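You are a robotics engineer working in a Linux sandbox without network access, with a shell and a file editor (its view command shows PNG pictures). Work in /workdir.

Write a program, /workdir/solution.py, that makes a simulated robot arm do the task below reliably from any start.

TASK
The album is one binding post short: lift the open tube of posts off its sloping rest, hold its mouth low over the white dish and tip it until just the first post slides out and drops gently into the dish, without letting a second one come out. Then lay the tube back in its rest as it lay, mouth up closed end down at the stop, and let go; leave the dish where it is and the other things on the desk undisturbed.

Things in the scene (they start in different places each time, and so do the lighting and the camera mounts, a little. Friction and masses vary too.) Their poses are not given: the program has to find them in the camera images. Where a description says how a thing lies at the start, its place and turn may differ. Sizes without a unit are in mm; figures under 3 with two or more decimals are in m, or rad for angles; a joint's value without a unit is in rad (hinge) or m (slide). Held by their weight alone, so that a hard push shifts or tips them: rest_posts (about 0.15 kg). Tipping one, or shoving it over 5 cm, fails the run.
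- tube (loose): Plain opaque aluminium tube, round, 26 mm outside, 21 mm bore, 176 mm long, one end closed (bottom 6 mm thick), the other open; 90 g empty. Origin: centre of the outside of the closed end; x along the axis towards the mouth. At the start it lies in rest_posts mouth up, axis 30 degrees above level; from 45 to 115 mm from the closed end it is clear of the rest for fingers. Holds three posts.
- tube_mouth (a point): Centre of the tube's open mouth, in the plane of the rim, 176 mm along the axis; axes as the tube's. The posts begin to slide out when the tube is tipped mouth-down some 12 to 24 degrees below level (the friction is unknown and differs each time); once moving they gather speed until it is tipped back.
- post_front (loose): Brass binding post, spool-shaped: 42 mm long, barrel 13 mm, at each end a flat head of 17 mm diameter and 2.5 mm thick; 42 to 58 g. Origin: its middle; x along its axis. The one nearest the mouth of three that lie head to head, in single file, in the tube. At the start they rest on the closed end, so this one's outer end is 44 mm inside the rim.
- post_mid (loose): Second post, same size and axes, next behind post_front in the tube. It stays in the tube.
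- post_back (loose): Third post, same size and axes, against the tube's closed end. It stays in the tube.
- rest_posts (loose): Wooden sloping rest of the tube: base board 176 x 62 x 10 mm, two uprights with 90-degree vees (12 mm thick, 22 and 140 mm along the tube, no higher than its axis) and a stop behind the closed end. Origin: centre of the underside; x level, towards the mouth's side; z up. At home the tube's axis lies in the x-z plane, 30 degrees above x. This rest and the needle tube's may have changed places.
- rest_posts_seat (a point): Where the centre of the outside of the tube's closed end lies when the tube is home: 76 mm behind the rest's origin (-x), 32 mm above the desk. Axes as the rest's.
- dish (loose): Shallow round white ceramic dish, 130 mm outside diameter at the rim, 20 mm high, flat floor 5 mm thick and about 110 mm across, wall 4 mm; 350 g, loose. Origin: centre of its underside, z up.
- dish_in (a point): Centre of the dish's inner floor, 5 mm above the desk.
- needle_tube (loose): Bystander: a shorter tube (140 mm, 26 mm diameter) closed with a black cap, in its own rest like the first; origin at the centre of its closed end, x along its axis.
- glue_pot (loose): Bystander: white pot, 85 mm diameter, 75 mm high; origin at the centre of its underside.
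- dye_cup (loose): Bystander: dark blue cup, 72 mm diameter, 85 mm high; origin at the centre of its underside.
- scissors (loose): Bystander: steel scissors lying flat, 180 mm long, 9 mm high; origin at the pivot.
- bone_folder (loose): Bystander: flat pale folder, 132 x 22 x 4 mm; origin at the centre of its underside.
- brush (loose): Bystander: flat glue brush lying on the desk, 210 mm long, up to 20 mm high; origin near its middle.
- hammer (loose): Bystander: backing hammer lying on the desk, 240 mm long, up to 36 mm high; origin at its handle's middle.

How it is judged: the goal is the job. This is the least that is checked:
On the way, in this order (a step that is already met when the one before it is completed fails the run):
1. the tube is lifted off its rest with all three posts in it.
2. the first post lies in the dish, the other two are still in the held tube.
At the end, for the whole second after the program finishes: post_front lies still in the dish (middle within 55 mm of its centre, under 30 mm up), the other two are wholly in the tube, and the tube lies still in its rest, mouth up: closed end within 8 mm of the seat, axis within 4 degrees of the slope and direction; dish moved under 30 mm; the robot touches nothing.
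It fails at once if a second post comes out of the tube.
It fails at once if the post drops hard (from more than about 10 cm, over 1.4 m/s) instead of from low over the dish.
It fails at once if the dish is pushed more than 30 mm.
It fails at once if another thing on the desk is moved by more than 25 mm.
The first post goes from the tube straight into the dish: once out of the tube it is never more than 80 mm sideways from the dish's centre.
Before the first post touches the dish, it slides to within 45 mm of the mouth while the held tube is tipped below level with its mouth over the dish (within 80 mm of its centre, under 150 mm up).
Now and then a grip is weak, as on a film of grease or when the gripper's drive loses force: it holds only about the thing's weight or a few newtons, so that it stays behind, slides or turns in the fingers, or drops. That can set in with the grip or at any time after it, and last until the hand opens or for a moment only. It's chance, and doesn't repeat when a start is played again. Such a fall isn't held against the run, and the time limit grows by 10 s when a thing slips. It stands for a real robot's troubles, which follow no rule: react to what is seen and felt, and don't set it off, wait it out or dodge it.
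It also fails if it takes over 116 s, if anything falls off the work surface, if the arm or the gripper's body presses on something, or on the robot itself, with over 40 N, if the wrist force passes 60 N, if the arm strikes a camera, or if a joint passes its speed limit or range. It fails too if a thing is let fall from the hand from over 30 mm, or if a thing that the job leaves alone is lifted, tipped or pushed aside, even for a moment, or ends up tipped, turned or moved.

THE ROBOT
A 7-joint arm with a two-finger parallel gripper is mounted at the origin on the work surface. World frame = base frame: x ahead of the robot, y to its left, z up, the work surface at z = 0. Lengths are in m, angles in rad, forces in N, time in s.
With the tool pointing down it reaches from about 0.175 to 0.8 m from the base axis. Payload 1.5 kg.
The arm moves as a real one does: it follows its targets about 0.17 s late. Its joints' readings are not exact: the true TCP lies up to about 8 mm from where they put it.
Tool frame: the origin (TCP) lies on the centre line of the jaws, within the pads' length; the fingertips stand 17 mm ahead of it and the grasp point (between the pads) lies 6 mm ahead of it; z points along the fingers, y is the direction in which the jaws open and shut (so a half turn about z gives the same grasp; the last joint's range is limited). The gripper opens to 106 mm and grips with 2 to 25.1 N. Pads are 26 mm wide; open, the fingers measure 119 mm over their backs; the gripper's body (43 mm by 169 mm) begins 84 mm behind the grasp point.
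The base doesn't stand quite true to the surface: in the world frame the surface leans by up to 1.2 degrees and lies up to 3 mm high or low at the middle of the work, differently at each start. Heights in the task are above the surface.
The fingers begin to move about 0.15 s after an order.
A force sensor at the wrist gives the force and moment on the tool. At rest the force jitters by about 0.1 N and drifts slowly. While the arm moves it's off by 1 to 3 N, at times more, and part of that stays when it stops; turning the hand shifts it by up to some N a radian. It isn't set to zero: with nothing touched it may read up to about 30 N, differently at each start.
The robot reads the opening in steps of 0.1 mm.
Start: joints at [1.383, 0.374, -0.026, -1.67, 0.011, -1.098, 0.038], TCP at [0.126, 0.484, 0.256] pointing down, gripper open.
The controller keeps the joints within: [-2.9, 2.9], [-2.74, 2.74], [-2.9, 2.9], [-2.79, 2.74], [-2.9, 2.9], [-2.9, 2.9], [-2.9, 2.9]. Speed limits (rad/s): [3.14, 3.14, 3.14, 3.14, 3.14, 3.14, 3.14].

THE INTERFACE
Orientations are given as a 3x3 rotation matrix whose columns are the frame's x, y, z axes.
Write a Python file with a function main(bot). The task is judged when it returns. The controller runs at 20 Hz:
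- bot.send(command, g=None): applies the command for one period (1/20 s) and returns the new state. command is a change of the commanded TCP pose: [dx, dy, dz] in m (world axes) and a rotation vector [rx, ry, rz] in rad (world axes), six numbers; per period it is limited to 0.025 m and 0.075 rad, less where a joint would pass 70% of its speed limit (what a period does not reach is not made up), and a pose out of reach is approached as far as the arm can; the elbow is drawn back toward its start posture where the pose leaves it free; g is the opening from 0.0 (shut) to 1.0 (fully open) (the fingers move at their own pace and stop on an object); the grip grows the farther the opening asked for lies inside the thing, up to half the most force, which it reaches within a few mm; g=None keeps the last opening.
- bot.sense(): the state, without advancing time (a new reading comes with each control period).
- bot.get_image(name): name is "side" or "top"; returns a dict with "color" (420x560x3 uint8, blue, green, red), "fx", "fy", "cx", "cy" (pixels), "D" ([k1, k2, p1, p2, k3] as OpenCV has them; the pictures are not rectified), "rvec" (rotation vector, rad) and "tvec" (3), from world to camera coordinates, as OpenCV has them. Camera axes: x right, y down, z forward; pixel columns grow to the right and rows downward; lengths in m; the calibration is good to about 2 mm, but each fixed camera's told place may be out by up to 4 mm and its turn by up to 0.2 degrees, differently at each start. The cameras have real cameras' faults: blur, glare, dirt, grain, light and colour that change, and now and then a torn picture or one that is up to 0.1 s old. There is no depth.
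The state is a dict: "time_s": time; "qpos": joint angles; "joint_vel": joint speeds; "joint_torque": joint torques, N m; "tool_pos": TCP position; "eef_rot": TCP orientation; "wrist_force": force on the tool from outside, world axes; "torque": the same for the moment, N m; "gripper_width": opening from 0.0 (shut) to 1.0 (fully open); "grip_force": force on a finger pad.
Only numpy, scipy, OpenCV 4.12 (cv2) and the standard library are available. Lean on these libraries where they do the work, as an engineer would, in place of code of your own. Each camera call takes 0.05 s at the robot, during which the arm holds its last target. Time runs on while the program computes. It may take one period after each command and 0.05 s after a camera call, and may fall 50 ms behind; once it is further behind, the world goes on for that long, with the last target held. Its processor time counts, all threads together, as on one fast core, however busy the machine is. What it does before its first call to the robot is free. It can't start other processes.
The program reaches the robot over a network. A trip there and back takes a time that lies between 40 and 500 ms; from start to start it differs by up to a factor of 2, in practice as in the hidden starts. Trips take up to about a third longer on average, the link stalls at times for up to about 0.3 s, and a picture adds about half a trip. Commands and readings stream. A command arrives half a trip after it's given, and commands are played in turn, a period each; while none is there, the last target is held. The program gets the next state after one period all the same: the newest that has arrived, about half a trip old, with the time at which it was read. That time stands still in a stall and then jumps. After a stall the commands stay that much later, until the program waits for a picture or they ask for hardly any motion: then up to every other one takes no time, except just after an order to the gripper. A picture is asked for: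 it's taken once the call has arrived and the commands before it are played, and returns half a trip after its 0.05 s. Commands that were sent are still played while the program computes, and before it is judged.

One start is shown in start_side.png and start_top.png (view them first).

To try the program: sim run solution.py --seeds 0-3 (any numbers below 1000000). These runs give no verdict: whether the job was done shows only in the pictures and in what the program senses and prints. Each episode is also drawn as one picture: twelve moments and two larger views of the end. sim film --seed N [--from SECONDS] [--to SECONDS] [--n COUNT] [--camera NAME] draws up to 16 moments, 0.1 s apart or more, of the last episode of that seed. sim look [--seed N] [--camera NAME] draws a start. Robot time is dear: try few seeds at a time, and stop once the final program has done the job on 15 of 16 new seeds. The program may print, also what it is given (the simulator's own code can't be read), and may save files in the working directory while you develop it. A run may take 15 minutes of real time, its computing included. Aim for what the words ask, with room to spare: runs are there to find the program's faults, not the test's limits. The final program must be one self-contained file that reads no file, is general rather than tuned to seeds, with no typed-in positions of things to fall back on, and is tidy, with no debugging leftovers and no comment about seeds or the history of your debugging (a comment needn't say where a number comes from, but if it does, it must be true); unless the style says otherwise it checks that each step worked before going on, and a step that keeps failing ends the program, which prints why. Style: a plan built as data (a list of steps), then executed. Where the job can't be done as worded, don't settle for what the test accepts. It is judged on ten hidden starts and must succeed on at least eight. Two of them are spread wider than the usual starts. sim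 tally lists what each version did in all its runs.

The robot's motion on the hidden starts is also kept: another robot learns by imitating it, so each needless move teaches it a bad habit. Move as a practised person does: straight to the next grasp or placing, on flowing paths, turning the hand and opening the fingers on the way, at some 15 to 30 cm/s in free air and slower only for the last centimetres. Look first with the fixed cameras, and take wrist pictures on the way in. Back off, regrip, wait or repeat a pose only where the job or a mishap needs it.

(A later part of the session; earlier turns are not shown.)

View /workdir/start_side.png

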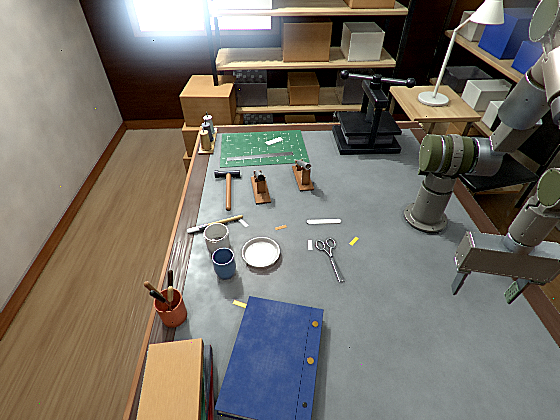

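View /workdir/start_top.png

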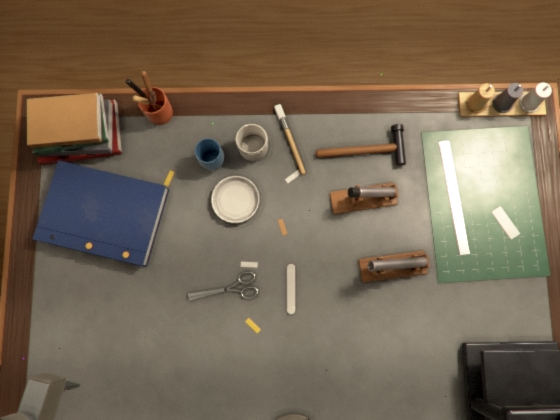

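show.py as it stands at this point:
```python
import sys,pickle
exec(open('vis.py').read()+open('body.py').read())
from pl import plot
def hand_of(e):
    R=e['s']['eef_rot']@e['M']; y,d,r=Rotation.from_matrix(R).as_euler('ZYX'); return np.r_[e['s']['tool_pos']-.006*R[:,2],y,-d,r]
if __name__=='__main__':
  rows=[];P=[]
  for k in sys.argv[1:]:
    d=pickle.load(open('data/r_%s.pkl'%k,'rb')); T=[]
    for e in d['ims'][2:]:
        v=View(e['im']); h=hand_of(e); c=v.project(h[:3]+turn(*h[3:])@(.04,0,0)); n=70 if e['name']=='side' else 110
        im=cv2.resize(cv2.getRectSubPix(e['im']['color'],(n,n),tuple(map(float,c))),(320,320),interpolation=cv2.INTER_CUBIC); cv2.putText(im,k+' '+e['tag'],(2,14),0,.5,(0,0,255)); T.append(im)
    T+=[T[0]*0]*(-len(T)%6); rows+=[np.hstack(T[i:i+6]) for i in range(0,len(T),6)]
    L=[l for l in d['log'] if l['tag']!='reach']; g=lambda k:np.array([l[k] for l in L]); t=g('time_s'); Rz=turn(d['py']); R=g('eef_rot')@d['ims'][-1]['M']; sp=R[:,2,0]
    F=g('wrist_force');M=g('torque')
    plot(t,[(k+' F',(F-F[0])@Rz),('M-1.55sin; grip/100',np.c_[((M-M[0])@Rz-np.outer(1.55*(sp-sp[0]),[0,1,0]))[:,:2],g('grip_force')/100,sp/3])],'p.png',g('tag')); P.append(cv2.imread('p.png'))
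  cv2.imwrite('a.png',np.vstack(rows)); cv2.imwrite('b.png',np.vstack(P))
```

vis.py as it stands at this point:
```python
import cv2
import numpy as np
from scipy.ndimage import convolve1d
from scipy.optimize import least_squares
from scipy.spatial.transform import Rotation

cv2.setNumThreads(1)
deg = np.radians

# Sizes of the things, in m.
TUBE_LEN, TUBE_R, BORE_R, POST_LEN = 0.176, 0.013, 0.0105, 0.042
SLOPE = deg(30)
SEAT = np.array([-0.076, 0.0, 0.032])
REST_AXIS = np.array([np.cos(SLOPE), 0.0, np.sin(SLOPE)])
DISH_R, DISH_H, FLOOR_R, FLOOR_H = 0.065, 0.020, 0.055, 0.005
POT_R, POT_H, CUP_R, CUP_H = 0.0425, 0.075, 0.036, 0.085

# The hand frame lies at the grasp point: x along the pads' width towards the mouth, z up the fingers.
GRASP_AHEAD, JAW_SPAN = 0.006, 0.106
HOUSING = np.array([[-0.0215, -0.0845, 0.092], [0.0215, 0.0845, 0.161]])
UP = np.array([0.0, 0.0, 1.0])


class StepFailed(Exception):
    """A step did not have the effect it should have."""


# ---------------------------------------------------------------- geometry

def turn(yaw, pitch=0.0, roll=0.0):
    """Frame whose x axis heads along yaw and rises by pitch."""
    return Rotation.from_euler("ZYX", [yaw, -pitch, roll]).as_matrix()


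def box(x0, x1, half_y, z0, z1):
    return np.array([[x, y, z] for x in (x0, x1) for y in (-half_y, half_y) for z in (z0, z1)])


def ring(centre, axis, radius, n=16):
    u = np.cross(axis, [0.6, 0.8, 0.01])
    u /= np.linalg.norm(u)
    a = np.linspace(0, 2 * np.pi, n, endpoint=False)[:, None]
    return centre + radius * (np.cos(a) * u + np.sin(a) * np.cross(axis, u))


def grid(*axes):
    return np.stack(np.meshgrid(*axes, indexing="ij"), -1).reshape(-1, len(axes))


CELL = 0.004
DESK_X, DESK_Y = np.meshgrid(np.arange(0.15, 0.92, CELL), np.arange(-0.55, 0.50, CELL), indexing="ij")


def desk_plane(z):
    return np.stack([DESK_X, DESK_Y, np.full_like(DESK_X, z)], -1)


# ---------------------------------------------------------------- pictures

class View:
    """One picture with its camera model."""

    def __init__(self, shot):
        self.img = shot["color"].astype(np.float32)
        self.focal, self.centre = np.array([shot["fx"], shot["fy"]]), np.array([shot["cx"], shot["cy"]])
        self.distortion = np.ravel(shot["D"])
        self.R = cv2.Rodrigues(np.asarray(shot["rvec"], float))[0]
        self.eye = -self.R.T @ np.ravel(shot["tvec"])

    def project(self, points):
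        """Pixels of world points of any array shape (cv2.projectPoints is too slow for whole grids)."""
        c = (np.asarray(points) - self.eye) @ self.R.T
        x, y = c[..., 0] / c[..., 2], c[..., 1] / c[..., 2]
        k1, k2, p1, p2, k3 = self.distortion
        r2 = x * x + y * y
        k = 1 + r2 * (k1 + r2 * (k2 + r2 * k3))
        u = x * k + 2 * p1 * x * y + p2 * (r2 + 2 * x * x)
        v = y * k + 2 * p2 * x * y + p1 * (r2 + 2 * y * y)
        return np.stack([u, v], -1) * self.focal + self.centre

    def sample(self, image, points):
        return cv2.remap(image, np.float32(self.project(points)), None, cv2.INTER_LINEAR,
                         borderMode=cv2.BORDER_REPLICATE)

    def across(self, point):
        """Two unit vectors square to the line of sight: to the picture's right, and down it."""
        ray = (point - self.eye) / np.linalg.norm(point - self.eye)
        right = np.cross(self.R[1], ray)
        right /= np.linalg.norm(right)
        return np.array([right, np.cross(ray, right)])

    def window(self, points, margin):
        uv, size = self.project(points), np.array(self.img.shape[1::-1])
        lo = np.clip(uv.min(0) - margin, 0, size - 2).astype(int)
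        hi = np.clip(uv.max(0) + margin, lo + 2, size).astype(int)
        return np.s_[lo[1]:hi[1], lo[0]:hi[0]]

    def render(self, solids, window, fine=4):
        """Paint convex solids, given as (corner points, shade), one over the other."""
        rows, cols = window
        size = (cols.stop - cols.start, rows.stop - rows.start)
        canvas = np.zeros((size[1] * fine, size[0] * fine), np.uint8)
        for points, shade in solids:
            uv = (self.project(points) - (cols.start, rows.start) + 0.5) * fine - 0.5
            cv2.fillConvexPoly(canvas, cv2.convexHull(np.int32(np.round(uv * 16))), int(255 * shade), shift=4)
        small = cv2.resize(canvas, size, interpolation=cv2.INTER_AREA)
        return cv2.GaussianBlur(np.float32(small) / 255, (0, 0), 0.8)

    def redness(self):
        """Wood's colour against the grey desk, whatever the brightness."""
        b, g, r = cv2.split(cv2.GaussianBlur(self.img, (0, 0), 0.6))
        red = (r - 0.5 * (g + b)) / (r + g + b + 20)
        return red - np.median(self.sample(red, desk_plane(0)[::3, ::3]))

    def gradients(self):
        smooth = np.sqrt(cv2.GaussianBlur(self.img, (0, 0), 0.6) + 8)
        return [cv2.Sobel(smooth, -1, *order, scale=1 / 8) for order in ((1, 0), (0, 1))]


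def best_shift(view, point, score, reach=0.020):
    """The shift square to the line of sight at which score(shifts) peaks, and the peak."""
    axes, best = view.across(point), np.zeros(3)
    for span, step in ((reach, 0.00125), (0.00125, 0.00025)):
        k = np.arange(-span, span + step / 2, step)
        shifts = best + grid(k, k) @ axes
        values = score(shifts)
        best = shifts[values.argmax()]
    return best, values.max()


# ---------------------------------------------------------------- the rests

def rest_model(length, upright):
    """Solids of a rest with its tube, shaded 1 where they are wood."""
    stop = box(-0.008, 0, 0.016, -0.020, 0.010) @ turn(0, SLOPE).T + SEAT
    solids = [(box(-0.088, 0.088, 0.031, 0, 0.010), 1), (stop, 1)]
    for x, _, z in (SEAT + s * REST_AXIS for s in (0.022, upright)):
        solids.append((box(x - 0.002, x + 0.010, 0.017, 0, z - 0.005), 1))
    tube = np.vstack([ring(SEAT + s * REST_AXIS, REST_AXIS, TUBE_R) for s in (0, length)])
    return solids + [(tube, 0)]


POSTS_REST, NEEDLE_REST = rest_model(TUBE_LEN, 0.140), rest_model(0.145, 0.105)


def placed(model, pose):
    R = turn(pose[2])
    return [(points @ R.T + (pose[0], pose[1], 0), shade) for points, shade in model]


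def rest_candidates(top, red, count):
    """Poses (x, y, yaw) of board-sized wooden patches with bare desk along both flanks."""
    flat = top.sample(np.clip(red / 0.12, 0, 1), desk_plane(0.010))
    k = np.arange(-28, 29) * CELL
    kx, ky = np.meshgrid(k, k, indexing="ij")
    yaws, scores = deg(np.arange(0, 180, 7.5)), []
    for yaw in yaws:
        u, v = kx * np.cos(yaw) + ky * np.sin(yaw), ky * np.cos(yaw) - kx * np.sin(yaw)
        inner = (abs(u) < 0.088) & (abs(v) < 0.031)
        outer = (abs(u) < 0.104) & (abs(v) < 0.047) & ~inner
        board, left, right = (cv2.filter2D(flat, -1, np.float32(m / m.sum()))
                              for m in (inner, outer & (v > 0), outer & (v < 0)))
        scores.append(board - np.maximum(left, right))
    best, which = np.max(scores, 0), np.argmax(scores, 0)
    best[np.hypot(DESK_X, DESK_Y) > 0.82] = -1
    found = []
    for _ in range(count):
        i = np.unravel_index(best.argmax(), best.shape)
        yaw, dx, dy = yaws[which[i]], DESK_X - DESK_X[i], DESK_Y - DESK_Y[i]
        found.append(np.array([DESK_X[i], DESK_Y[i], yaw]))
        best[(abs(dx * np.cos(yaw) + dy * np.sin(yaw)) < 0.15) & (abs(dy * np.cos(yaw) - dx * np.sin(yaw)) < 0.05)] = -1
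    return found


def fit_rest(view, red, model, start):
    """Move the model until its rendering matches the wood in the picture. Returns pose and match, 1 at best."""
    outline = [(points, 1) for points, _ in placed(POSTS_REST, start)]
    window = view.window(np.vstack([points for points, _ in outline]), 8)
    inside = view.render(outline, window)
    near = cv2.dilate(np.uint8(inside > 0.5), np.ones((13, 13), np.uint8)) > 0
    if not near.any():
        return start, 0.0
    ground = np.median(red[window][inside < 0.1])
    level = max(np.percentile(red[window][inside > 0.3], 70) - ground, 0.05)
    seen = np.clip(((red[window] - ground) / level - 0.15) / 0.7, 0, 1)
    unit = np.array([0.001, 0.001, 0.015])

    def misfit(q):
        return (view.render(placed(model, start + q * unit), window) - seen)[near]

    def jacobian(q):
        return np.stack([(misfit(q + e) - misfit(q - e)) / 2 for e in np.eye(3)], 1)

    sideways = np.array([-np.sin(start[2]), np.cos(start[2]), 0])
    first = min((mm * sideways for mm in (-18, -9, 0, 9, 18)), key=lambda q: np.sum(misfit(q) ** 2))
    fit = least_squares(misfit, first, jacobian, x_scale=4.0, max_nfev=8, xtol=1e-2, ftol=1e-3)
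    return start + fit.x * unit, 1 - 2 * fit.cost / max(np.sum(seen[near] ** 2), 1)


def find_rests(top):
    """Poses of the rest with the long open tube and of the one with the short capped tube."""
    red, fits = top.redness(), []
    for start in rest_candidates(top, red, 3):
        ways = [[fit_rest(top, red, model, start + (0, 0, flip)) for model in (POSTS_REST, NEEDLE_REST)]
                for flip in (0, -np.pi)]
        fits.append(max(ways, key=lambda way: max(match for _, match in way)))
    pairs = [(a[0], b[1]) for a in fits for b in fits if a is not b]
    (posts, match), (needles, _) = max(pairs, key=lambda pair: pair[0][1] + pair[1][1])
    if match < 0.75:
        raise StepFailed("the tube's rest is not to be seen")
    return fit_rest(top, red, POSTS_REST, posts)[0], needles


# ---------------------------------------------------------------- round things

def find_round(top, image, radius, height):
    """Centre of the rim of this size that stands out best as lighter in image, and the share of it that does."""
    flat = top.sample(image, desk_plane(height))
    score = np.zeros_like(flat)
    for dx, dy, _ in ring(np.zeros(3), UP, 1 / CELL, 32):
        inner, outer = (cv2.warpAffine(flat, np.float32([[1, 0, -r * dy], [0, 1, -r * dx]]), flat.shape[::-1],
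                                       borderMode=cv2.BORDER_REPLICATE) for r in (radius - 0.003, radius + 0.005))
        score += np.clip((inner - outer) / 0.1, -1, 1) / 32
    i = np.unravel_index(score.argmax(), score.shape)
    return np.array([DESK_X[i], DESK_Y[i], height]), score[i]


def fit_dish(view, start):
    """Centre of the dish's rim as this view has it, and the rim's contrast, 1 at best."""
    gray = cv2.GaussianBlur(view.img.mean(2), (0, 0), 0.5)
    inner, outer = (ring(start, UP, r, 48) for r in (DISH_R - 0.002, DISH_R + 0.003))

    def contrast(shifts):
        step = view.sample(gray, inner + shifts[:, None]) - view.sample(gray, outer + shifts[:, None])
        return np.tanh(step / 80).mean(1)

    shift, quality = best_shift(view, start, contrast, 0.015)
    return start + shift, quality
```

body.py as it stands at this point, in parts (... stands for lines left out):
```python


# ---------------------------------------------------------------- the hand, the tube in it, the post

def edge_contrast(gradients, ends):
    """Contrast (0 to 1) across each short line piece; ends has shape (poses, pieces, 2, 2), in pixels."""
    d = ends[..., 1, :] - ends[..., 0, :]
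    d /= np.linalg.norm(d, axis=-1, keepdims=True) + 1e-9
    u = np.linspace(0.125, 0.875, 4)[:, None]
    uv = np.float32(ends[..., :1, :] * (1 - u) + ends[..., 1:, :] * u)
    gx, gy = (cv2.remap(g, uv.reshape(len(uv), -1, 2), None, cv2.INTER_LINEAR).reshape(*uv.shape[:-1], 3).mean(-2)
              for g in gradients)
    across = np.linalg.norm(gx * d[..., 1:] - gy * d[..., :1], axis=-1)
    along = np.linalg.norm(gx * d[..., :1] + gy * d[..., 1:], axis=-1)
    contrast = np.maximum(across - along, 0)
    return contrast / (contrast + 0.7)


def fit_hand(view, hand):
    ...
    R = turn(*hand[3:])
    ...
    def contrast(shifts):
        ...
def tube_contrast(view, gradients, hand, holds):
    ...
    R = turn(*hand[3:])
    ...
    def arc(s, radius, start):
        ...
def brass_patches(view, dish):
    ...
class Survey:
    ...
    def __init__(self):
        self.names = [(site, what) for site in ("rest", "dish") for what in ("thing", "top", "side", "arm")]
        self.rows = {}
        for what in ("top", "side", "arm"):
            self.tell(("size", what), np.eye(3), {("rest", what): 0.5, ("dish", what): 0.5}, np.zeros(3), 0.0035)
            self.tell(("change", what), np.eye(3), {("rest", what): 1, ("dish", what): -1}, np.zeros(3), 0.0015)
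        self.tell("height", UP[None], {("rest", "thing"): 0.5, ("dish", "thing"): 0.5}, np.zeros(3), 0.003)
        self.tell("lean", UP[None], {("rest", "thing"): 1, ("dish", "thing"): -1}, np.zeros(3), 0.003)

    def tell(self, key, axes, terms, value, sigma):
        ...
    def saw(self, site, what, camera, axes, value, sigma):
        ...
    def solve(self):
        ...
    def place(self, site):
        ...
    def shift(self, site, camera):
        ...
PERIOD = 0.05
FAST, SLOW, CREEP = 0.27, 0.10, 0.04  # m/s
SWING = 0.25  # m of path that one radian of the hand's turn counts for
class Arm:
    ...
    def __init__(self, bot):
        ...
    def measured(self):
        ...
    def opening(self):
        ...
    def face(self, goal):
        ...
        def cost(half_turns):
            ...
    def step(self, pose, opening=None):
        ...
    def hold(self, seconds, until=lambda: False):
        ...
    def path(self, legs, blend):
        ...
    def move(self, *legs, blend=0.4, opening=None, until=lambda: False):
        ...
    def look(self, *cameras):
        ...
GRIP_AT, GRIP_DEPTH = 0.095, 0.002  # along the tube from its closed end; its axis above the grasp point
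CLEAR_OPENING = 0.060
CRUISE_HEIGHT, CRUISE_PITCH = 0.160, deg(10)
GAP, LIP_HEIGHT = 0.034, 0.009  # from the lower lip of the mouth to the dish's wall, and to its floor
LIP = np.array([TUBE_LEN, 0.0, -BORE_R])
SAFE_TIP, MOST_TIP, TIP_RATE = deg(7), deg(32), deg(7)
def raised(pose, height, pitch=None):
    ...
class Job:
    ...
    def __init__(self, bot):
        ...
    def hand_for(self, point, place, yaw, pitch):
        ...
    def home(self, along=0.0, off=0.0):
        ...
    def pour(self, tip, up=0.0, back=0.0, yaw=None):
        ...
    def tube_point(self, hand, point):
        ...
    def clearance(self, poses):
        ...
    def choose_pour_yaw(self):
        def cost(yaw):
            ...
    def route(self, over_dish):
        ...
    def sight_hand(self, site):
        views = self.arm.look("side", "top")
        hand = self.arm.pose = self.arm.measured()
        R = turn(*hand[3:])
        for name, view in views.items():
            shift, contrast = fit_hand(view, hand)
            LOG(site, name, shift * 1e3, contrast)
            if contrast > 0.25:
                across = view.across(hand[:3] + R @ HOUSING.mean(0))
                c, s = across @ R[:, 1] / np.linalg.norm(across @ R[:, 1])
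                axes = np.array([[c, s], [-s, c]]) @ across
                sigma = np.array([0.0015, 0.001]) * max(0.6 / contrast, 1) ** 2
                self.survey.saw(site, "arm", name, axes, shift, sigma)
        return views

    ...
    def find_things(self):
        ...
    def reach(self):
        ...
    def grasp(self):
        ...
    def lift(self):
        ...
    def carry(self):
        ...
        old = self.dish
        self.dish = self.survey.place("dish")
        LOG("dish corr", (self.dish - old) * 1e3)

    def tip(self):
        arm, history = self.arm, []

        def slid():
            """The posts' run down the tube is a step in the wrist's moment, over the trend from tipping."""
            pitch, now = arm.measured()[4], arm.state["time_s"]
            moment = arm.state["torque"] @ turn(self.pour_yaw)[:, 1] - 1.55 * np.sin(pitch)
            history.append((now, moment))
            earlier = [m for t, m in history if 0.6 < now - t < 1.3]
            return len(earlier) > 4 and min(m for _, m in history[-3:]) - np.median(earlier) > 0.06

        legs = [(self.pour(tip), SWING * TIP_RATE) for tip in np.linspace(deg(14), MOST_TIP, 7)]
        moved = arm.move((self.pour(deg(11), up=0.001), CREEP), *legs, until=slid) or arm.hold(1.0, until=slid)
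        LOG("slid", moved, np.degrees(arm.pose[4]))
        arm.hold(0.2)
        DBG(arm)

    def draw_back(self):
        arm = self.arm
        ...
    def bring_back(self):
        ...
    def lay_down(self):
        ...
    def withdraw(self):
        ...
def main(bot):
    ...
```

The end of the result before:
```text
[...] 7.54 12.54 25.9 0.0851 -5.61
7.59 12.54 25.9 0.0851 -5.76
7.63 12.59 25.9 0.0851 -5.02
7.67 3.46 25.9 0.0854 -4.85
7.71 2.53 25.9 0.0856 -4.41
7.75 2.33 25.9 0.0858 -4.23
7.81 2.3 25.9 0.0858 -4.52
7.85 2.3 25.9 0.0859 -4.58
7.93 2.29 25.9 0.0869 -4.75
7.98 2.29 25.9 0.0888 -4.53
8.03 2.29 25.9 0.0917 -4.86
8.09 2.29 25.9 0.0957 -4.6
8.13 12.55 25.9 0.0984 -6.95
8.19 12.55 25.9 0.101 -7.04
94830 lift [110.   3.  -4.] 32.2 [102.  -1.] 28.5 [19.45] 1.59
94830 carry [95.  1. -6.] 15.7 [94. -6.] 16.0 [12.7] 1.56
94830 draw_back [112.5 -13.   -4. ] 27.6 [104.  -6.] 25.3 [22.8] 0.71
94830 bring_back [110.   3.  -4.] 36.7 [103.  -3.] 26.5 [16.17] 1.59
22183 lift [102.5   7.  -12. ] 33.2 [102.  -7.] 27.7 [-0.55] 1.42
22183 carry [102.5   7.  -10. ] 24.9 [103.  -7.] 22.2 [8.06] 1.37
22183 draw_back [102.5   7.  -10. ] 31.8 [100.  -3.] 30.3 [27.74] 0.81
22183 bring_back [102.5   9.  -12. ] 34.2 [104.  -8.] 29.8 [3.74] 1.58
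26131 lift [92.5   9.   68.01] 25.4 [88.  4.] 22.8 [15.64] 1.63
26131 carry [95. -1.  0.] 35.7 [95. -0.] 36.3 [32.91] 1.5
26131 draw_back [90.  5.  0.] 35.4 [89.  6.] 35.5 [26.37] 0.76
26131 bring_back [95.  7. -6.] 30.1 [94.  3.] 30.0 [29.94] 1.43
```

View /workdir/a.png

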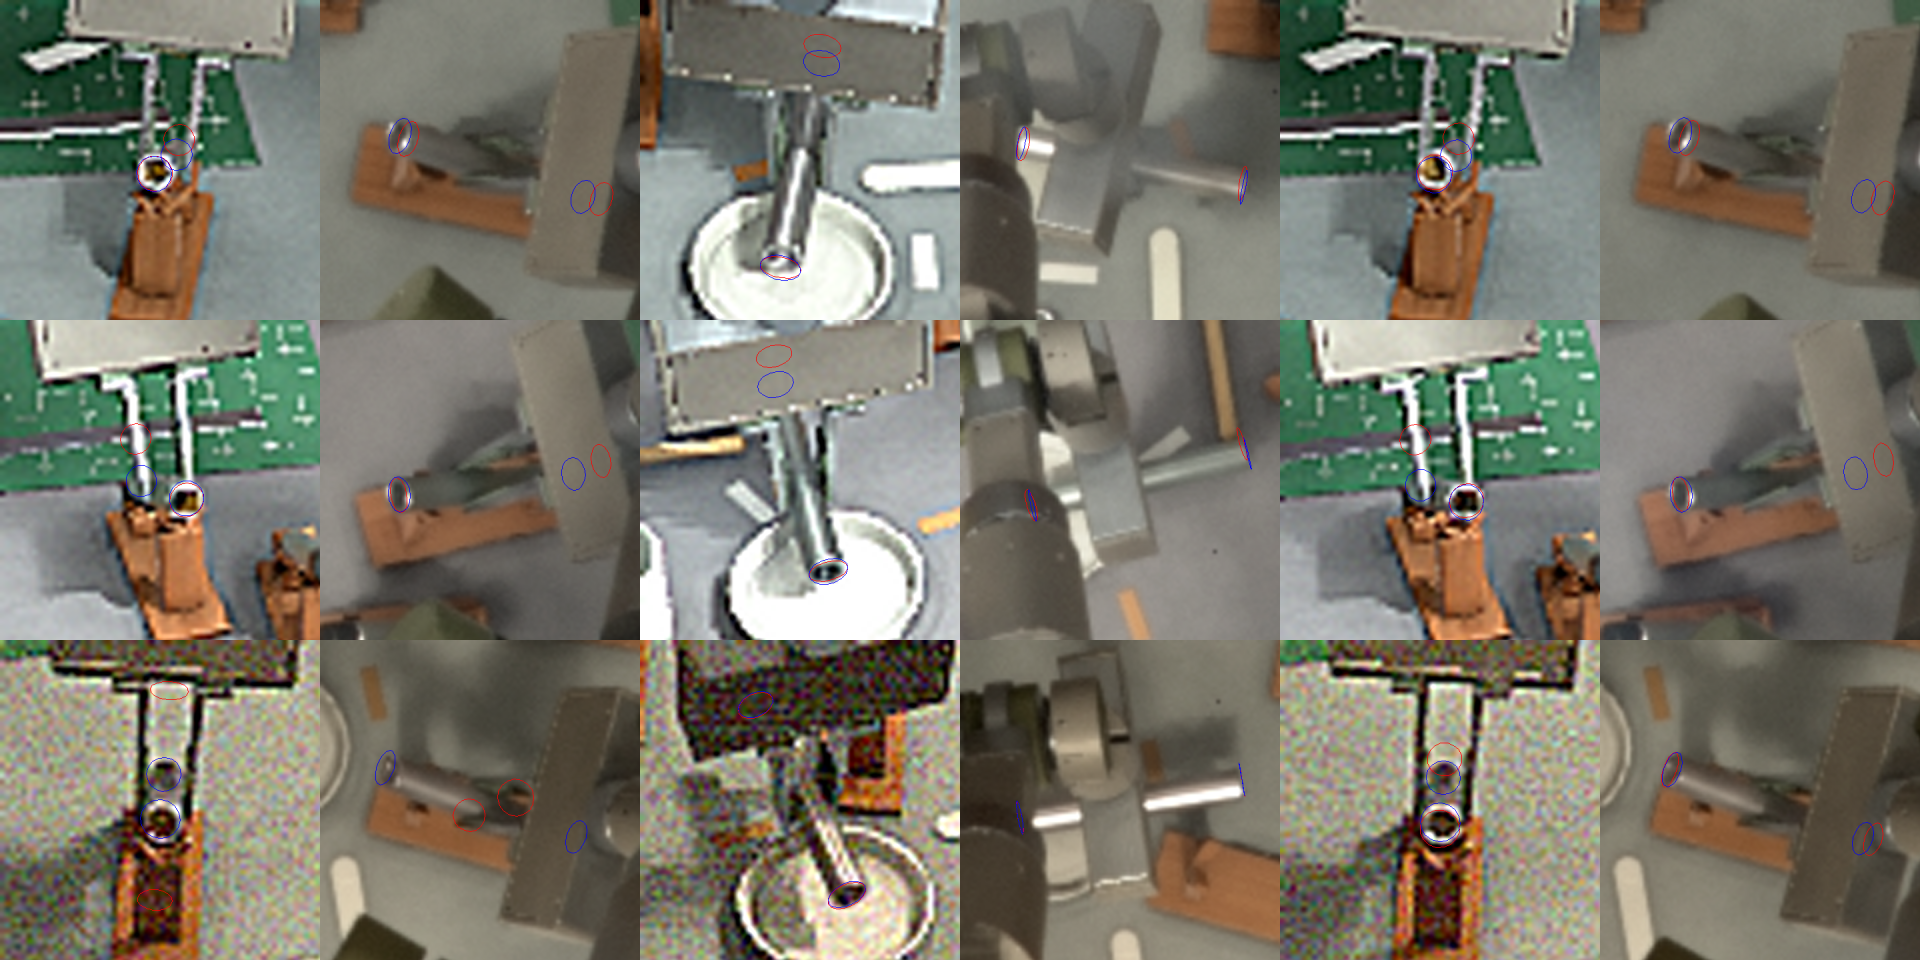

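```bash
cd /workdir; cat > t9.py <<'E'
from show import *
np.set_printoptions(precision=2,suppress=True,linewidth=200)
T=[]
for k in sys.argv[1:]:
    d=pickle.load(open('data/r_%s.pkl'%k,'rb')); S=Survey(); S.rows=d['rows']; print({a:b*1e3 for a,b in S.solve().items()})
    for e in d['ims'][2:]:
        v=View(e['im']); h=hand_of(e); sh,q=fit_hand(v,h); print(k,e['tag'],e['name'],sh*1e3,round(q,2))
        if e['tag'] not in('reach','carry'): continue
        R=turn(*h[3:]); c=v.project(h[:3]+R@HOUSING.mean(0)).round(); n=60 if v.focal[0]<400 else 120; z=480/n
        im=cv2.resize(cv2.getRectSubPix(v.img,(n+1,n+1),tuple(c)),None,fx=z,fy=z,interpolation=cv2.INTER_CUBIC)[:480,:480]; lo,hi=np.percentile(im,[2,97]); im=((im-lo)/(hi-lo)*255).clip(0,255).astype(np.uint8).copy()
        C=grid(*HOUSING.T); U=np.int32((v.project(C@R.T+h[:3]+sh)-c+n/2+.5)*z)
        for i in range(8):
            for j in range(i):
                if (C[i]!=C[j]).sum()==1:
                    for u in np.linspace(0,1,12): cv2.circle(im,tuple(np.int32(U[i]*u+U[j]*(1-u)).tolist()),1,(0,0,255),-1)
        T.append(im)
cv2.imwrite('a.png',np.vstack([np.hstack(T[i:i+4]) for i in range(0,len(T),4)]))
E
python3 t9.py 94830 22183 26131
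```

View /workdir/a.png

```text
{('rest', 'thing'): array([ 499.65, -255.67,    1.07]), ('rest', 'top'): array([ 2.3 , -1.04,  1.16]), ('rest', 'side'): array([-2.47, -0.83, -0.71]), ('rest', 'arm'): array([-0.17, -1.87, -1.36]), ('dish', 'thing'): array([549.24, 126.63,   1.7 ]), ('dish', 'top'): array([ 3.03, -0.76,  1.25]), ('dish', 'side'): array([-1.6 , -1.46,  0.  ]), ('dish', 'arm'): array([ 1.42, -2.22, -0.71])}
94830 reach side [-3.49  0.78 -0.71] 0.78
94830 reach top [-0.46 -3.63  0.88] 0.37
94830 lift side [-3.48  0.66 -0.49] 0.77
94830 lift top [-0.19 -3.4   0.8 ] 0.37
94830 carry side [ 1.96 -1.31  1.23] 0.58
94830 carry top [ 4.93 -2.53  0.76] 0.33
94830 tip side [ 1.43 -2.03  1.91] 0.45
94830 draw_back side [ 1.71 -1.44  1.44] 0.54
94830 bring_back side [-3.48  0.16  0.38] 0.79
94830 bring_back top [-0.2  -3.65  0.85] 0.41
94830 withdraw side [-3.49  1.33 -1.82] 0.79
94830 withdraw top [-0.69 -3.12  0.79] 0.35
{('rest', 'thing'): array([ 578.33, -236.57,    1.89]), ('rest', 'top'): array([-2.17,  1.36, -1.13]), ('rest', 'side'): array([-0.44, -1.94,  1.54]), ('rest', 'arm'): array([-2.61, -0.58, -0.96]), ('dish', 'thing'): array([646.26,  94.39,  -0.27]), ('dish', 'top'): array([-2.12,  0.82, -1.07]), ('dish', 'side'): array([ 0.18, -1.99,  1.78]), ('dish', 'arm'): array([-1.94, -1.17, -0.12])}
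22183 reach side [-4.08 -0.66  1.4 ] 0.71
22183 reach top [-2.24  2.24 -1.12] 0.2
22183 lift side [-4.74  0.23 -0.14] 0.72
22183 lift top [-6.7   1.41 -1.92] 0.24
22183 carry side [-1.69 -2.24  2.57] 0.54
22183 carry top [-2.18 -0.4  -0.63] 0.39
22183 tip side [ 0.89 -1.35  1.54] 0.51
22183 draw_back side [-2.12 -1.41  1.61] 0.59
22183 bring_back side [-5.04 -0.26  0.72] 0.74
22183 bring_back top [-6.48  1.16 -1.81] 0.25
22183 withdraw side [-4.97  0.43 -0.62] 0.72
22183 withdraw top [-6.18  1.34 -1.95] 0.26
{('rest', 'thing'): array([462.87, -74.88,   2.07]), ('rest', 'top'): array([-1.58, -1.23, -0.08]), ('rest', 'side'): array([ 1.8 , -0.82,  0.21]), ('rest', 'arm'): array([ 0.22, -2.05, -1.81]), ('dish', 'thing'): array([504.58, 100.41,   0.49]), ('dish', 'top'): array([-0.86, -1.69, -0.  ]), ('dish', 'side'): array([ 1.93, -0.42, -0.16]), ('dish', 'arm'): array([ 1.06, -2.11, -1.71])}
26131 reach side [ 1.47 -0.36  0.12] 0.61
26131 reach top [-4.67 -5.08  0.03] 0.32
26131 lift side [ 2.2  -0.62  0.28] 0.51
26131 lift top [-2.61 -9.67  0.67] 0.32
26131 carry side [ 3.49 -0.26 -0.31] 0.69
26131 carry top [ 7.86 -4.84  1.13] 0.32
26131 tip side [ 2.29 -2.41  2.05] 0.49
26131 draw_back side [ 2.44 -0.77  0.5 ] 0.63
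26131 bring_back side [ 2.42 -1.08  0.88] 0.57
26131 bring_back top [-2.35 -9.9   0.71] 0.36
26131 withdraw side [ 0.73 -0.38  0.38] 0.65
26131 withdraw top [-2.54 -3.41  0.17] 0.33
```

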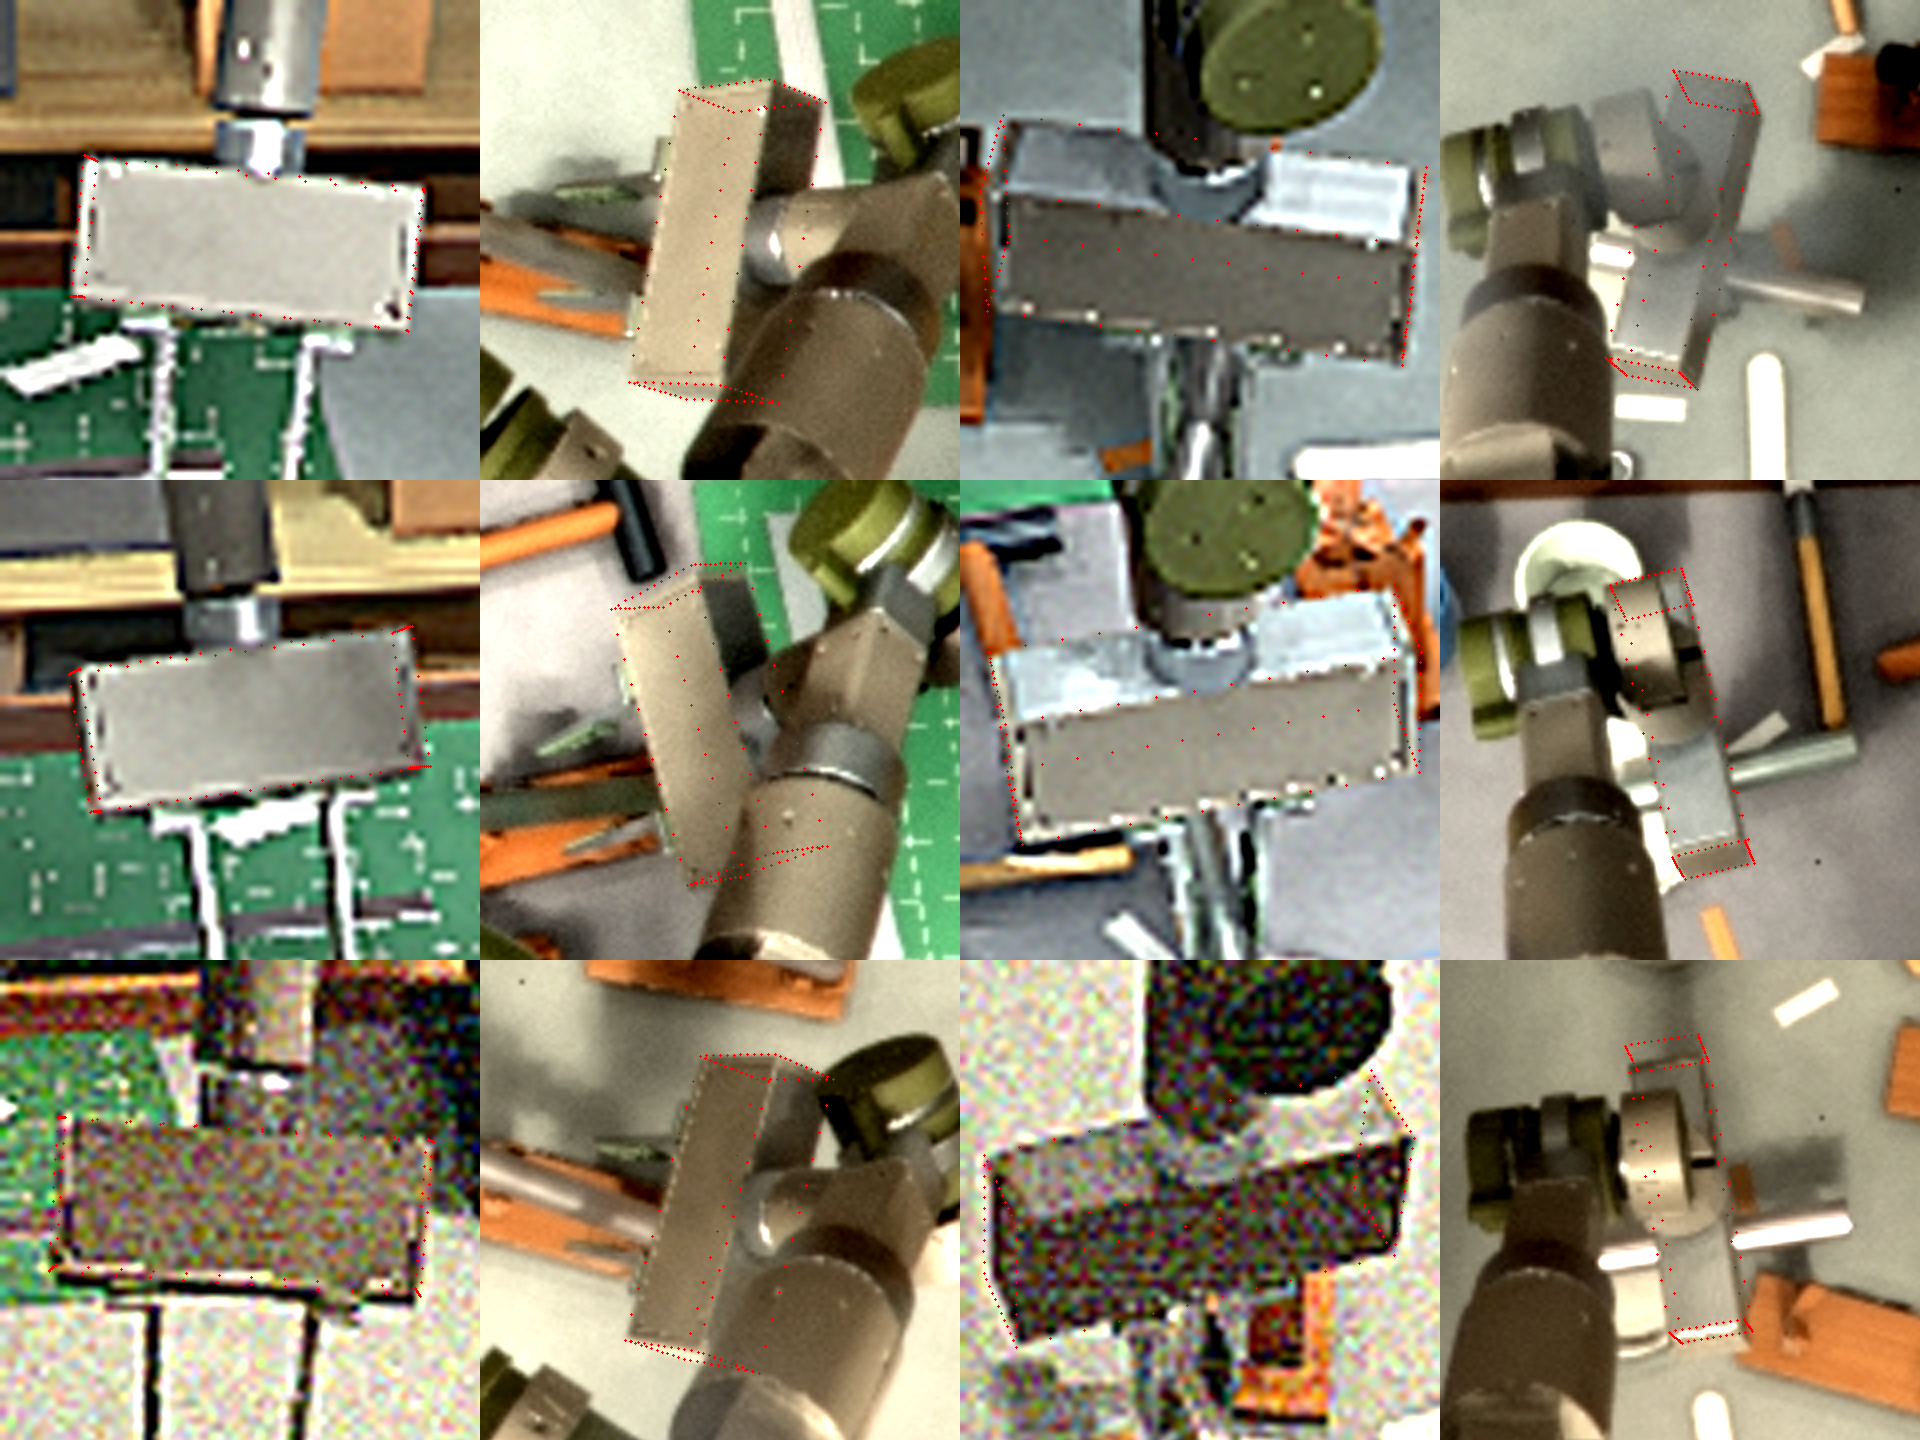

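```bash
cd /workdir; cat > t10.py <<'E'
import show
from show import *
import glob
np.set_printoptions(precision=3,suppress=True,linewidth=200)
D=[]
for f in sorted(glob.glob('data/r_*')):
    for e in pickle.load(open(f,'rb'))['ims'][2:]:
        if e['tag'] in('reach','carry','lift'): D.append((View(e['im']),hand_of(e),e['name'],e['tag']=='carry'))
def ev(p):
    show.HOUSING[:]=[[-p[0],-p[1],p[2]],[p[0],p[1],p[3]]]
    q=np.array([fit_hand(v,h)[1] for v,h,_,_ in D]); return np.array([np.mean([x for x,d in zip(q,D) if d[2]==n and d[3]==c]) for n in('side','top') for c in(False,True)])
p=np.array([.0215,.0845,.092,.161])
for k,dl in((0,.001),(1,.001),(2,.0015),(3,.0015),(0,.0007)):
    R=[]
    for i in range(-3,3):
        q=p.copy();q[k]+=i*dl; r=ev(q); R.append((r.sum(),q)); print(k,q*1e3,r)
    p=max(R,key=lambda r:r[0])[1]
print(p)
E
python3 t10.py
```

```text
0 [ 18.5  84.5  92.  161. ] [0.691 0.591 0.307 0.319]
0 [ 19.5  84.5  92.  161. ] [0.689 0.604 0.311 0.339]
0 [ 20.5  84.5  92.  161. ] [0.687 0.608 0.308 0.346]
0 [ 21.5  84.5  92.  161. ] [0.685 0.605 0.303 0.345]
0 [ 22.5  84.5  92.  161. ] [0.682 0.599 0.292 0.341]
0 [ 23.5  84.5  92.  161. ] [0.68  0.586 0.281 0.325]
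1 [ 20.5  81.5  92.  161. ] [0.663 0.587 0.295 0.357]
1 [ 20.5  82.5  92.  161. ] [0.685 0.603 0.306 0.354]
1 [ 20.5  83.5  92.  161. ] [0.692 0.604 0.311 0.351]
1 [ 20.5  84.5  92.  161. ] [0.687 0.608 0.308 0.346]
1 [ 20.5  85.5  92.  161. ] [0.672 0.589 0.298 0.342]
1 [ 20.5  86.5  92.  161. ] [0.646 0.58  0.28  0.341]
2 [ 20.5  83.5  87.5 161. ] [0.678 0.582 0.302 0.352]
2 [ 20.5  83.5  89.  161. ] [0.683 0.592 0.307 0.351]
2 [ 20.5  83.5  90.5 161. ] [0.685 0.599 0.311 0.351]
2 [ 20.5  83.5  92.  161. ] [0.692 0.604 0.311 0.351]
2 [ 20.5  83.5  93.5 161. ] [0.696 0.605 0.309 0.35 ]
2 [ 20.5  83.5  95.  161. ] [0.69  0.602 0.302 0.35 ]
3 [ 20.5  83.5  93.5 156.5] [0.652 0.584 0.282 0.347]
3 [ 20.5  83.5  93.5 158. ] [0.676 0.594 0.29  0.348]
3 [ 20.5  83.5  93.5 159.5] [0.69  0.601 0.302 0.349]
3 [ 20.5  83.5  93.5 161. ] [0.696 0.605 0.309 0.35 ]
3 [ 20.5  83.5  93.5 162.5] [0.692 0.603 0.311 0.35 ]
3 [ 20.5  83.5  93.5 164. ] [0.685 0.598 0.31  0.35 ]
0 [ 18.4  83.5  93.5 161. ] [0.698 0.579 0.303 0.314]
0 [ 19.1  83.5  93.5 161. ] [0.697 0.592 0.306 0.33 ]
0 [ 19.8  83.5  93.5 161. ] [0.697 0.601 0.309 0.344]
0 [ 20.5  83.5  93.5 161. ] [0.696 0.605 0.309 0.35 ]
0 [ 21.2  83.5  93.5 161. ] [0.695 0.606 0.306 0.35 ]
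0 [ 21.9  83.5  93.5 161. ] [0.694 0.604 0.303 0.346]
[0.02  0.084 0.093 0.161]
```

```bash
cd /workdir; python3 - <<'E'
s=open('vis.py').read()
s=s.replace("[[-0.0215, -0.0845, 0.092], [0.0215, 0.0845, 0.161]]","[[-0.0205, -0.0835, 0.0925], [0.0205, 0.0835, 0.161]]")
a=s.index("    def gradients"); b=s.index("def best_shift")
s=s[:a]+'''    def gradients(self):
        """Colour gradients along rows and columns, in units of this picture's ordinary texture and grain."""
        smooth = np.sqrt(cv2.GaussianBlur(self.img, (0, 0), 0.6) + 8)
        gx, gy = (cv2.Sobel(smooth, -1, *order) for order in ((1, 0), (0, 1)))
        usual = np.median(np.linalg.norm(np.hypot(gx[::3, ::3], gy[::3, ::3]), axis=-1)) + 0.3
        return gx / usual, gy / usual


'''+s[b:]
open('vis.py','w').write(s)
s=open('body.py').read()
s=s.replace("(contrast + 0.7)","(contrast + C0[0])").replace("def edge_contrast","C0=[1.5]\ndef edge_contrast")
a=s.index("        def slid():"); b=s.index("        legs = [(self.pour(tip), SWING")
s=s[:a]+'''        def slid():
            """The posts' run down the tube is a step in the wrist's moment, over its trend from tipping."""
            now, pitch = arm.state["time_s"], arm.measured()[4]
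            history.append((now, pitch, arm.state["torque"] @ turn(self.pour_yaw)[:, 1]))
            earlier = np.array([row for row in history if row[0] < now - 0.7])
            if len(earlier) < 10 or pitch + self.tilt > -deg(13) or np.ptp(earlier[:, 1]) < deg(4):
                return False
            trend = np.polyfit(earlier[:, 1], earlier[:, 2], 1)
            return all(moment - np.polyval(trend, pitch) > 0.08 for _, pitch, moment in history[-3:])

'''+s[b:]
open('body.py','w').write(s)
E
cat > t11.py <<'E'
import show
from show import *
import glob
np.set_printoptions(precision=1,suppress=True,linewidth=200)
for f in sorted(glob.glob('data/r_*')):
  for c in(.5,1,2,4):
    show.C0[0]=c
    for n in('top','side'):
      o=[fit_hand(View(e['im']),hand_of(e)) for e in pickle.load(open(f,'rb'))['ims'][2:] if e['name']==n and e['tag'] not in('tip','draw_back')]
      print(f[7:12],c,n,np.array([x[0][0] for x in o])*1e3,np.array([x[0][1] for x in o])*1e3,np.array([x[1] for x in o])*100)
E
python3 t11.py
```

```text
22183 0.5 top [-3.9 -5.4 -1.4 -7.9 -6.7] [2.3 2.3 0.1 1.4 1.1] [45.9 57.2 77.2 57.2 59.2]
22183 0.5 side [-4.3 -4.9  0.3 -5.  -4.9] [-0.8  0.7 -1.9 -0.1  1. ] [94.6 93.7 84.9 94.2 93.3]
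22183 1 top [-3.9 -5.4 -1.7 -8.1 -6.7] [2.5 2.3 0.1 1.7 1.3] [38.9 48.  67.2 48.3 50.4]
22183 1 side [-3.8 -4.9 -0.2 -5.  -3.9] [-0.6  0.7 -1.8 -0.1  1. ] [90.3 89.5 76.7 90.3 89.1]
22183 2 top [-2.9 -5.4 -2.2 -8.1 -5.6] [ 2.7  2.3 -0.2  1.7  2. ] [31.  37.9 54.8 38.1 40. ]
22183 2 side [-3.8 -5.  -0.1 -4.8 -4.2] [-0.6  0.6 -1.5 -0.1  0.5] [83.3 82.4 65.9 83.7 82.6]
22183 4 top [ 1.1 -5.4 -2.4 -5.2 -5.6] [ 3.9  2.3 -0.1  2.1  2. ] [22.9 27.7 41.2 27.8 29.3]
22183 4 side [-3.8 -4.7 -0.4 -4.5 -4.2] [-0.6  0.5 -1.5 -0.2  0.5] [72.7 71.8 52.9 73.5 72.9]
26131 0.5 top [-2.  -2.5  8.4 -1.9 -1.8] [-3.4 -3.2 -3.  -9.4 -2.6] [66.5 68.8 69.9 73.3 73.6]
26131 0.5 side [1.7 1.2 4.5 2.7 1. ] [-0.1 -0.5 -0.1 -1.3 -0.7] [74.8 67.3 79.  71.9 76.7]
26131 1 top [-2.3 -2.5  8.  -2.7 -2.1] [-3.4 -3.2 -3.3 -3.7 -2.6] [57.5 59.6 61.1 64.1 64.3]
26131 1 side [1.7 1.2 4.  2.7 1. ] [-0.1 -0.3  0.  -1.3 -0.3] [61.7 54.  68.4 58.3 64.2]
26131 2 top [-3.8 -2.5  8.  -2.7 -2.1] [-3.8 -3.2 -3.3 -3.7 -2.6] [47.2 48.5 49.9 53.4 52.7]
26131 2 side [1.7 1.2 3.2 1.9 1. ] [-0.1 -0.2 -0.2 -0.7 -0.2] [46.6 39.8 55.4 43.6 49.5]
26131 4 top [-3.7 -2.5  7.7 -2.7 -2.8] [-4.  -3.2 -3.3 -3.9 -3.2] [36.3 36.5 37.6 41.2 39.9]
26131 4 side [1.7 1.2 3.2 1.9 1. ] [-0.1  3.  -0.4 -0.7 -0. ] [31.9 28.1 41.6 29.8 34.6]
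94830 0.5 top [-1.7 -0.2  9.6 -0.9 -0.2] [-3.4 -2.9 -4.6 -3.1 -2.9] [67.5 78.3 69.9 79.8 77.8]
94830 0.5 side [-4.2 -3.5  2.2 -3.5 -3.2] [ 1.4  0.8 -0.1  0.4  1.4] [95.7 95.5 84.1 95.8 95.8]
94830 1 top [-0.4 -0.2  9.1 -0.7 -0.2] [-2.9 -2.9 -4.6 -2.9 -2.9] [60.5 69.  61.6 71.4 67.8]
94830 1 side [-4.2 -3.5  0.5 -3.7 -3.2] [ 1.3  0.8 -0.4  0.6  1.4] [92.1 91.6 77.8 92.1 92.4]
94830 2 top [-0.4 -0.2  8.9 -0.4 -0.4] [-2.9 -2.9 -4.6 -2.9 -2.9] [51.6 57.  50.7 60.1 55.3]
94830 2 side [-4.2 -3.5  0.5 -3.7 -3.5] [ 1.3  0.8 -0.4  0.4  1.4] [86.1 84.9 68.7 85.7 86.5]
94830 4 top [-0.4 -0.2  8.6 -0.4 -0.4] [-2.9 -2.9 -4.8 -2.9 -2.6] [41.  43.3 38.5 46.6 41.6]
94830 4 side [-4.2 -3.7  0.7 -3.7 -3.5] [ 1.3  0.9 -0.6  0.4  1.4] [76.8 74.8 56.9 76.  77.2]
```

```bash
cd /workdir; python3 - <<'E'
s=open('body.py').read()
s=s.replace("C0=[1.5]\n","").replace("C0[0]","2.0")
s=s.replace("sigma = np.array([0.0015, 0.001]) * max(0.6 / contrast, 1) ** 2","sigma = np.array([0.004 if name == \"top\" else 0.001, 0.001]) * max(0.5 / contrast, 1) ** 2").replace("if contrast > 0.25:","if contrast > 0.28:")
s=s.replace('''for what in ("top", "side", "arm"):
            self.tell(("size"''','''for what, change in (("top", 0.001), ("side", 0.001), ("arm", 0.0025)):
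            self.tell(("size"''').replace("np.zeros(3), 0.0015)","np.zeros(3), change)")
open('body.py','w').write(s)
E
cat vis.py body.py dev.py > ex.py; (cat ex.py; echo "GAP=0.049") > exa.py; (cat ex.py; echo "GAP=0.023") > exb.py
sim run exa.py --seeds 2; sim run exb.py --seeds 3; sim run ex.py --seeds 5-8
```

```text
seed 2: ran (25.39 s, 0.51 s of it while the program computed)
  peaks (forces smoothed over 0.04 s; joint_speed as a share of its limit): {'wrist_N': 3.32, 'joint_speed': 0.43}
  printed:
    find_things [ 0.549 -0.203 -0.002] [ 0.543  0.184 -0.   ] [77.82 77.82]
    reach rest side [ 7.289  1.442 -3.1  ] 0.87
    reach rest top [ 2.33  -4.106  1.424] 0.48
    reach rest corr [-5.831  3.671  3.405]
    grasp grasp err [ 0.15  -0.17  -0.26   0.036 -0.392 -0.41 ]
    carry dish side [ 8.72  -0.654 -0.318] 0.65
    carry dish top [ 7.053 -4.85   0.853] 0.55
    carry dish corr [-2.644  1.024 -1.934]
    tip slid True -21.4
    draw_back [(23, np.float64(0.5)), (40, np.float64(14.6))]
    rec 14457
seed 2 drawn, picture: /workdir/pics/film_21_2.png
1 run
seed 3: ran (25.77 s, 0.46 s of it while the program computed)
  peaks (forces smoothed over 0.04 s; joint_speed as a share of its limit): {'wrist_N': 3.09, 'joint_speed': 0.39}
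  printed:
    find_things [ 0.653 -0.151  0.001] [ 0.558  0.086 -0.001] [92.177 92.177]
    reach rest side [ 0.063 -1.772  3.028] 0.79
    reach rest top [-1.309 -8.167  1.098] 0.49
    reach rest corr [-0.784  7.48   0.619]
    grasp grasp err [ 0.017  0.065 -0.494  0.015 -0.176  0.205]
    carry dish side [ 0.815 -2.941  3.455] 0.64
    carry dish top [ 2.426 -7.947  0.171] 0.53
    carry dish corr [-0.61   1.113 -0.795]
    tip slid True -23.5
    draw_back [(3, np.float64(1.0)), (2, np.float64(1.0)), (33, np.float64(9.0))]
    rec 17128
seed 3 drawn, picture: /workdir/pics/film_22_3.png
1 run
seed 5: ran (26.89 s, 0.73 s of it while the program computed)
  peaks (forces smoothed over 0.04 s; joint_speed as a share of its limit): {'wrist_N': 3.34, 'joint_speed': 0.37}
  printed:
    find_things [ 0.668 -0.145 -0.001] [0.564 0.148 0.   ] [84.171 84.171]
    reach rest side [-1.031 -0.275  0.333] 0.77
    reach rest top [-4.801 -5.686 -0.492] 0.54
    reach rest corr [1.47  5.584 2.959]
    grasp grasp err [ 0.234 -0.007 -0.564  0.77  -0.01  -0.771]
    carry dish side [ 3.336 -1.965  1.873] 0.64
    carry dish top [-1.452 -5.95  -0.861] 0.5
    carry dish corr [-3.241  1.456 -0.37 ]
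    tip slid True -25.96
    draw_back [(15, np.float64(0.4)), (40, np.float64(11.0))]
    rec 08559
seed 6: ran (27.06 s, 0.42 s of it while the program computed)
  peaks (forces smoothed over 0.04 s; joint_speed as a share of its limit): {'wrist_N': 3.31, 'joint_speed': 0.38}
  printed:
    find_things [ 0.666 -0.095  0.001] [ 0.455  0.094 -0.   ] [ 93.623 103.623]
    reach rest side [-1.603 -2.336  3.505] 0.7
    reach rest top [-2.233 -7.     0.267] 0.32
    reach rest corr [ 1.562  5.667 -0.486]
    grasp grasp err [ 0.104  0.088 -0.719 -0.267  0.167  0.191]
    carry dish side [ 1.697 -1.371  1.169] 0.72
    carry dish top [ 1.356 -5.472 -0.161] 0.37
    carry dish corr [-2.039  0.344  2.414]
    tip slid True -25.61
    draw_back [(10, np.float64(0.2)), (36, np.float64(11.2))]
    rec 21079
seed 7: ran (27.82 s, 0.46 s of it while the program computed)
  peaks (forces smoothed over 0.04 s; joint_speed as a share of its limit): {'wrist_N': 3.76, 'joint_speed': 0.42}
  printed:
    find_things [ 0.568 -0.169  0.   ] [0.675 0.13  0.   ] [83.042 83.042]
    reach rest side [ 0.807 -1.384  2.164] 0.85
    reach rest top [ -2.573 -10.366   1.245] 0.45
    reach rest corr [ 0.439 10.784  4.884]
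    grasp grasp err [ 0.295 -0.125 -0.275 -0.065 -0.387 -0.614]
    carry dish side [ 0.549 -1.74   1.867] 0.7
    carry dish top [-0.385 -7.054 -0.814] 0.56
    carry dish corr [-0.502 -1.233  0.479]
    tip slid True -25.95
    draw_back [(17, np.float64(0.5)), (44, np.float64(11.4))]
    rec 92423
seed 8: ran (27.47 s, 0.41 s of it while the program computed)
  peaks (forces smoothed over 0.04 s; joint_speed as a share of its limit): {'wrist_N': 3.66, 'joint_speed': 0.49}
  printed:
    find_things [ 0.484 -0.131  0.002] [0.469 0.132 0.001] [ 96.882 106.882]
    reach rest side [ 0.314 -3.252  5.057] 0.73
    reach rest top [-0.528 -8.37   1.472] 0.42
    reach rest corr [-0.368  8.945  1.762]
    grasp grasp err [ 0.447 -0.076 -0.16   0.351 -0.628 -0.792]
    carry dish side [ 0.656 -4.557  4.696] 0.71
    carry dish top [ 6.771 -8.279  0.341] 0.36
    carry dish corr [-0.461  2.089  1.176]
    tip slid True -24.21
    draw_back [(12, np.float64(0.4)), (30, np.float64(12.5))]
    rec 17407
seed 5 drawn, picture: /workdir/pics/film_26_5.png
seed 6 drawn, picture: /workdir/pics/film_26_6.png
seed 7 drawn, picture: /workdir/pics/film_26_7.png
seed 8 drawn, picture: /workdir/pics/film_26_8.png
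4 run
```

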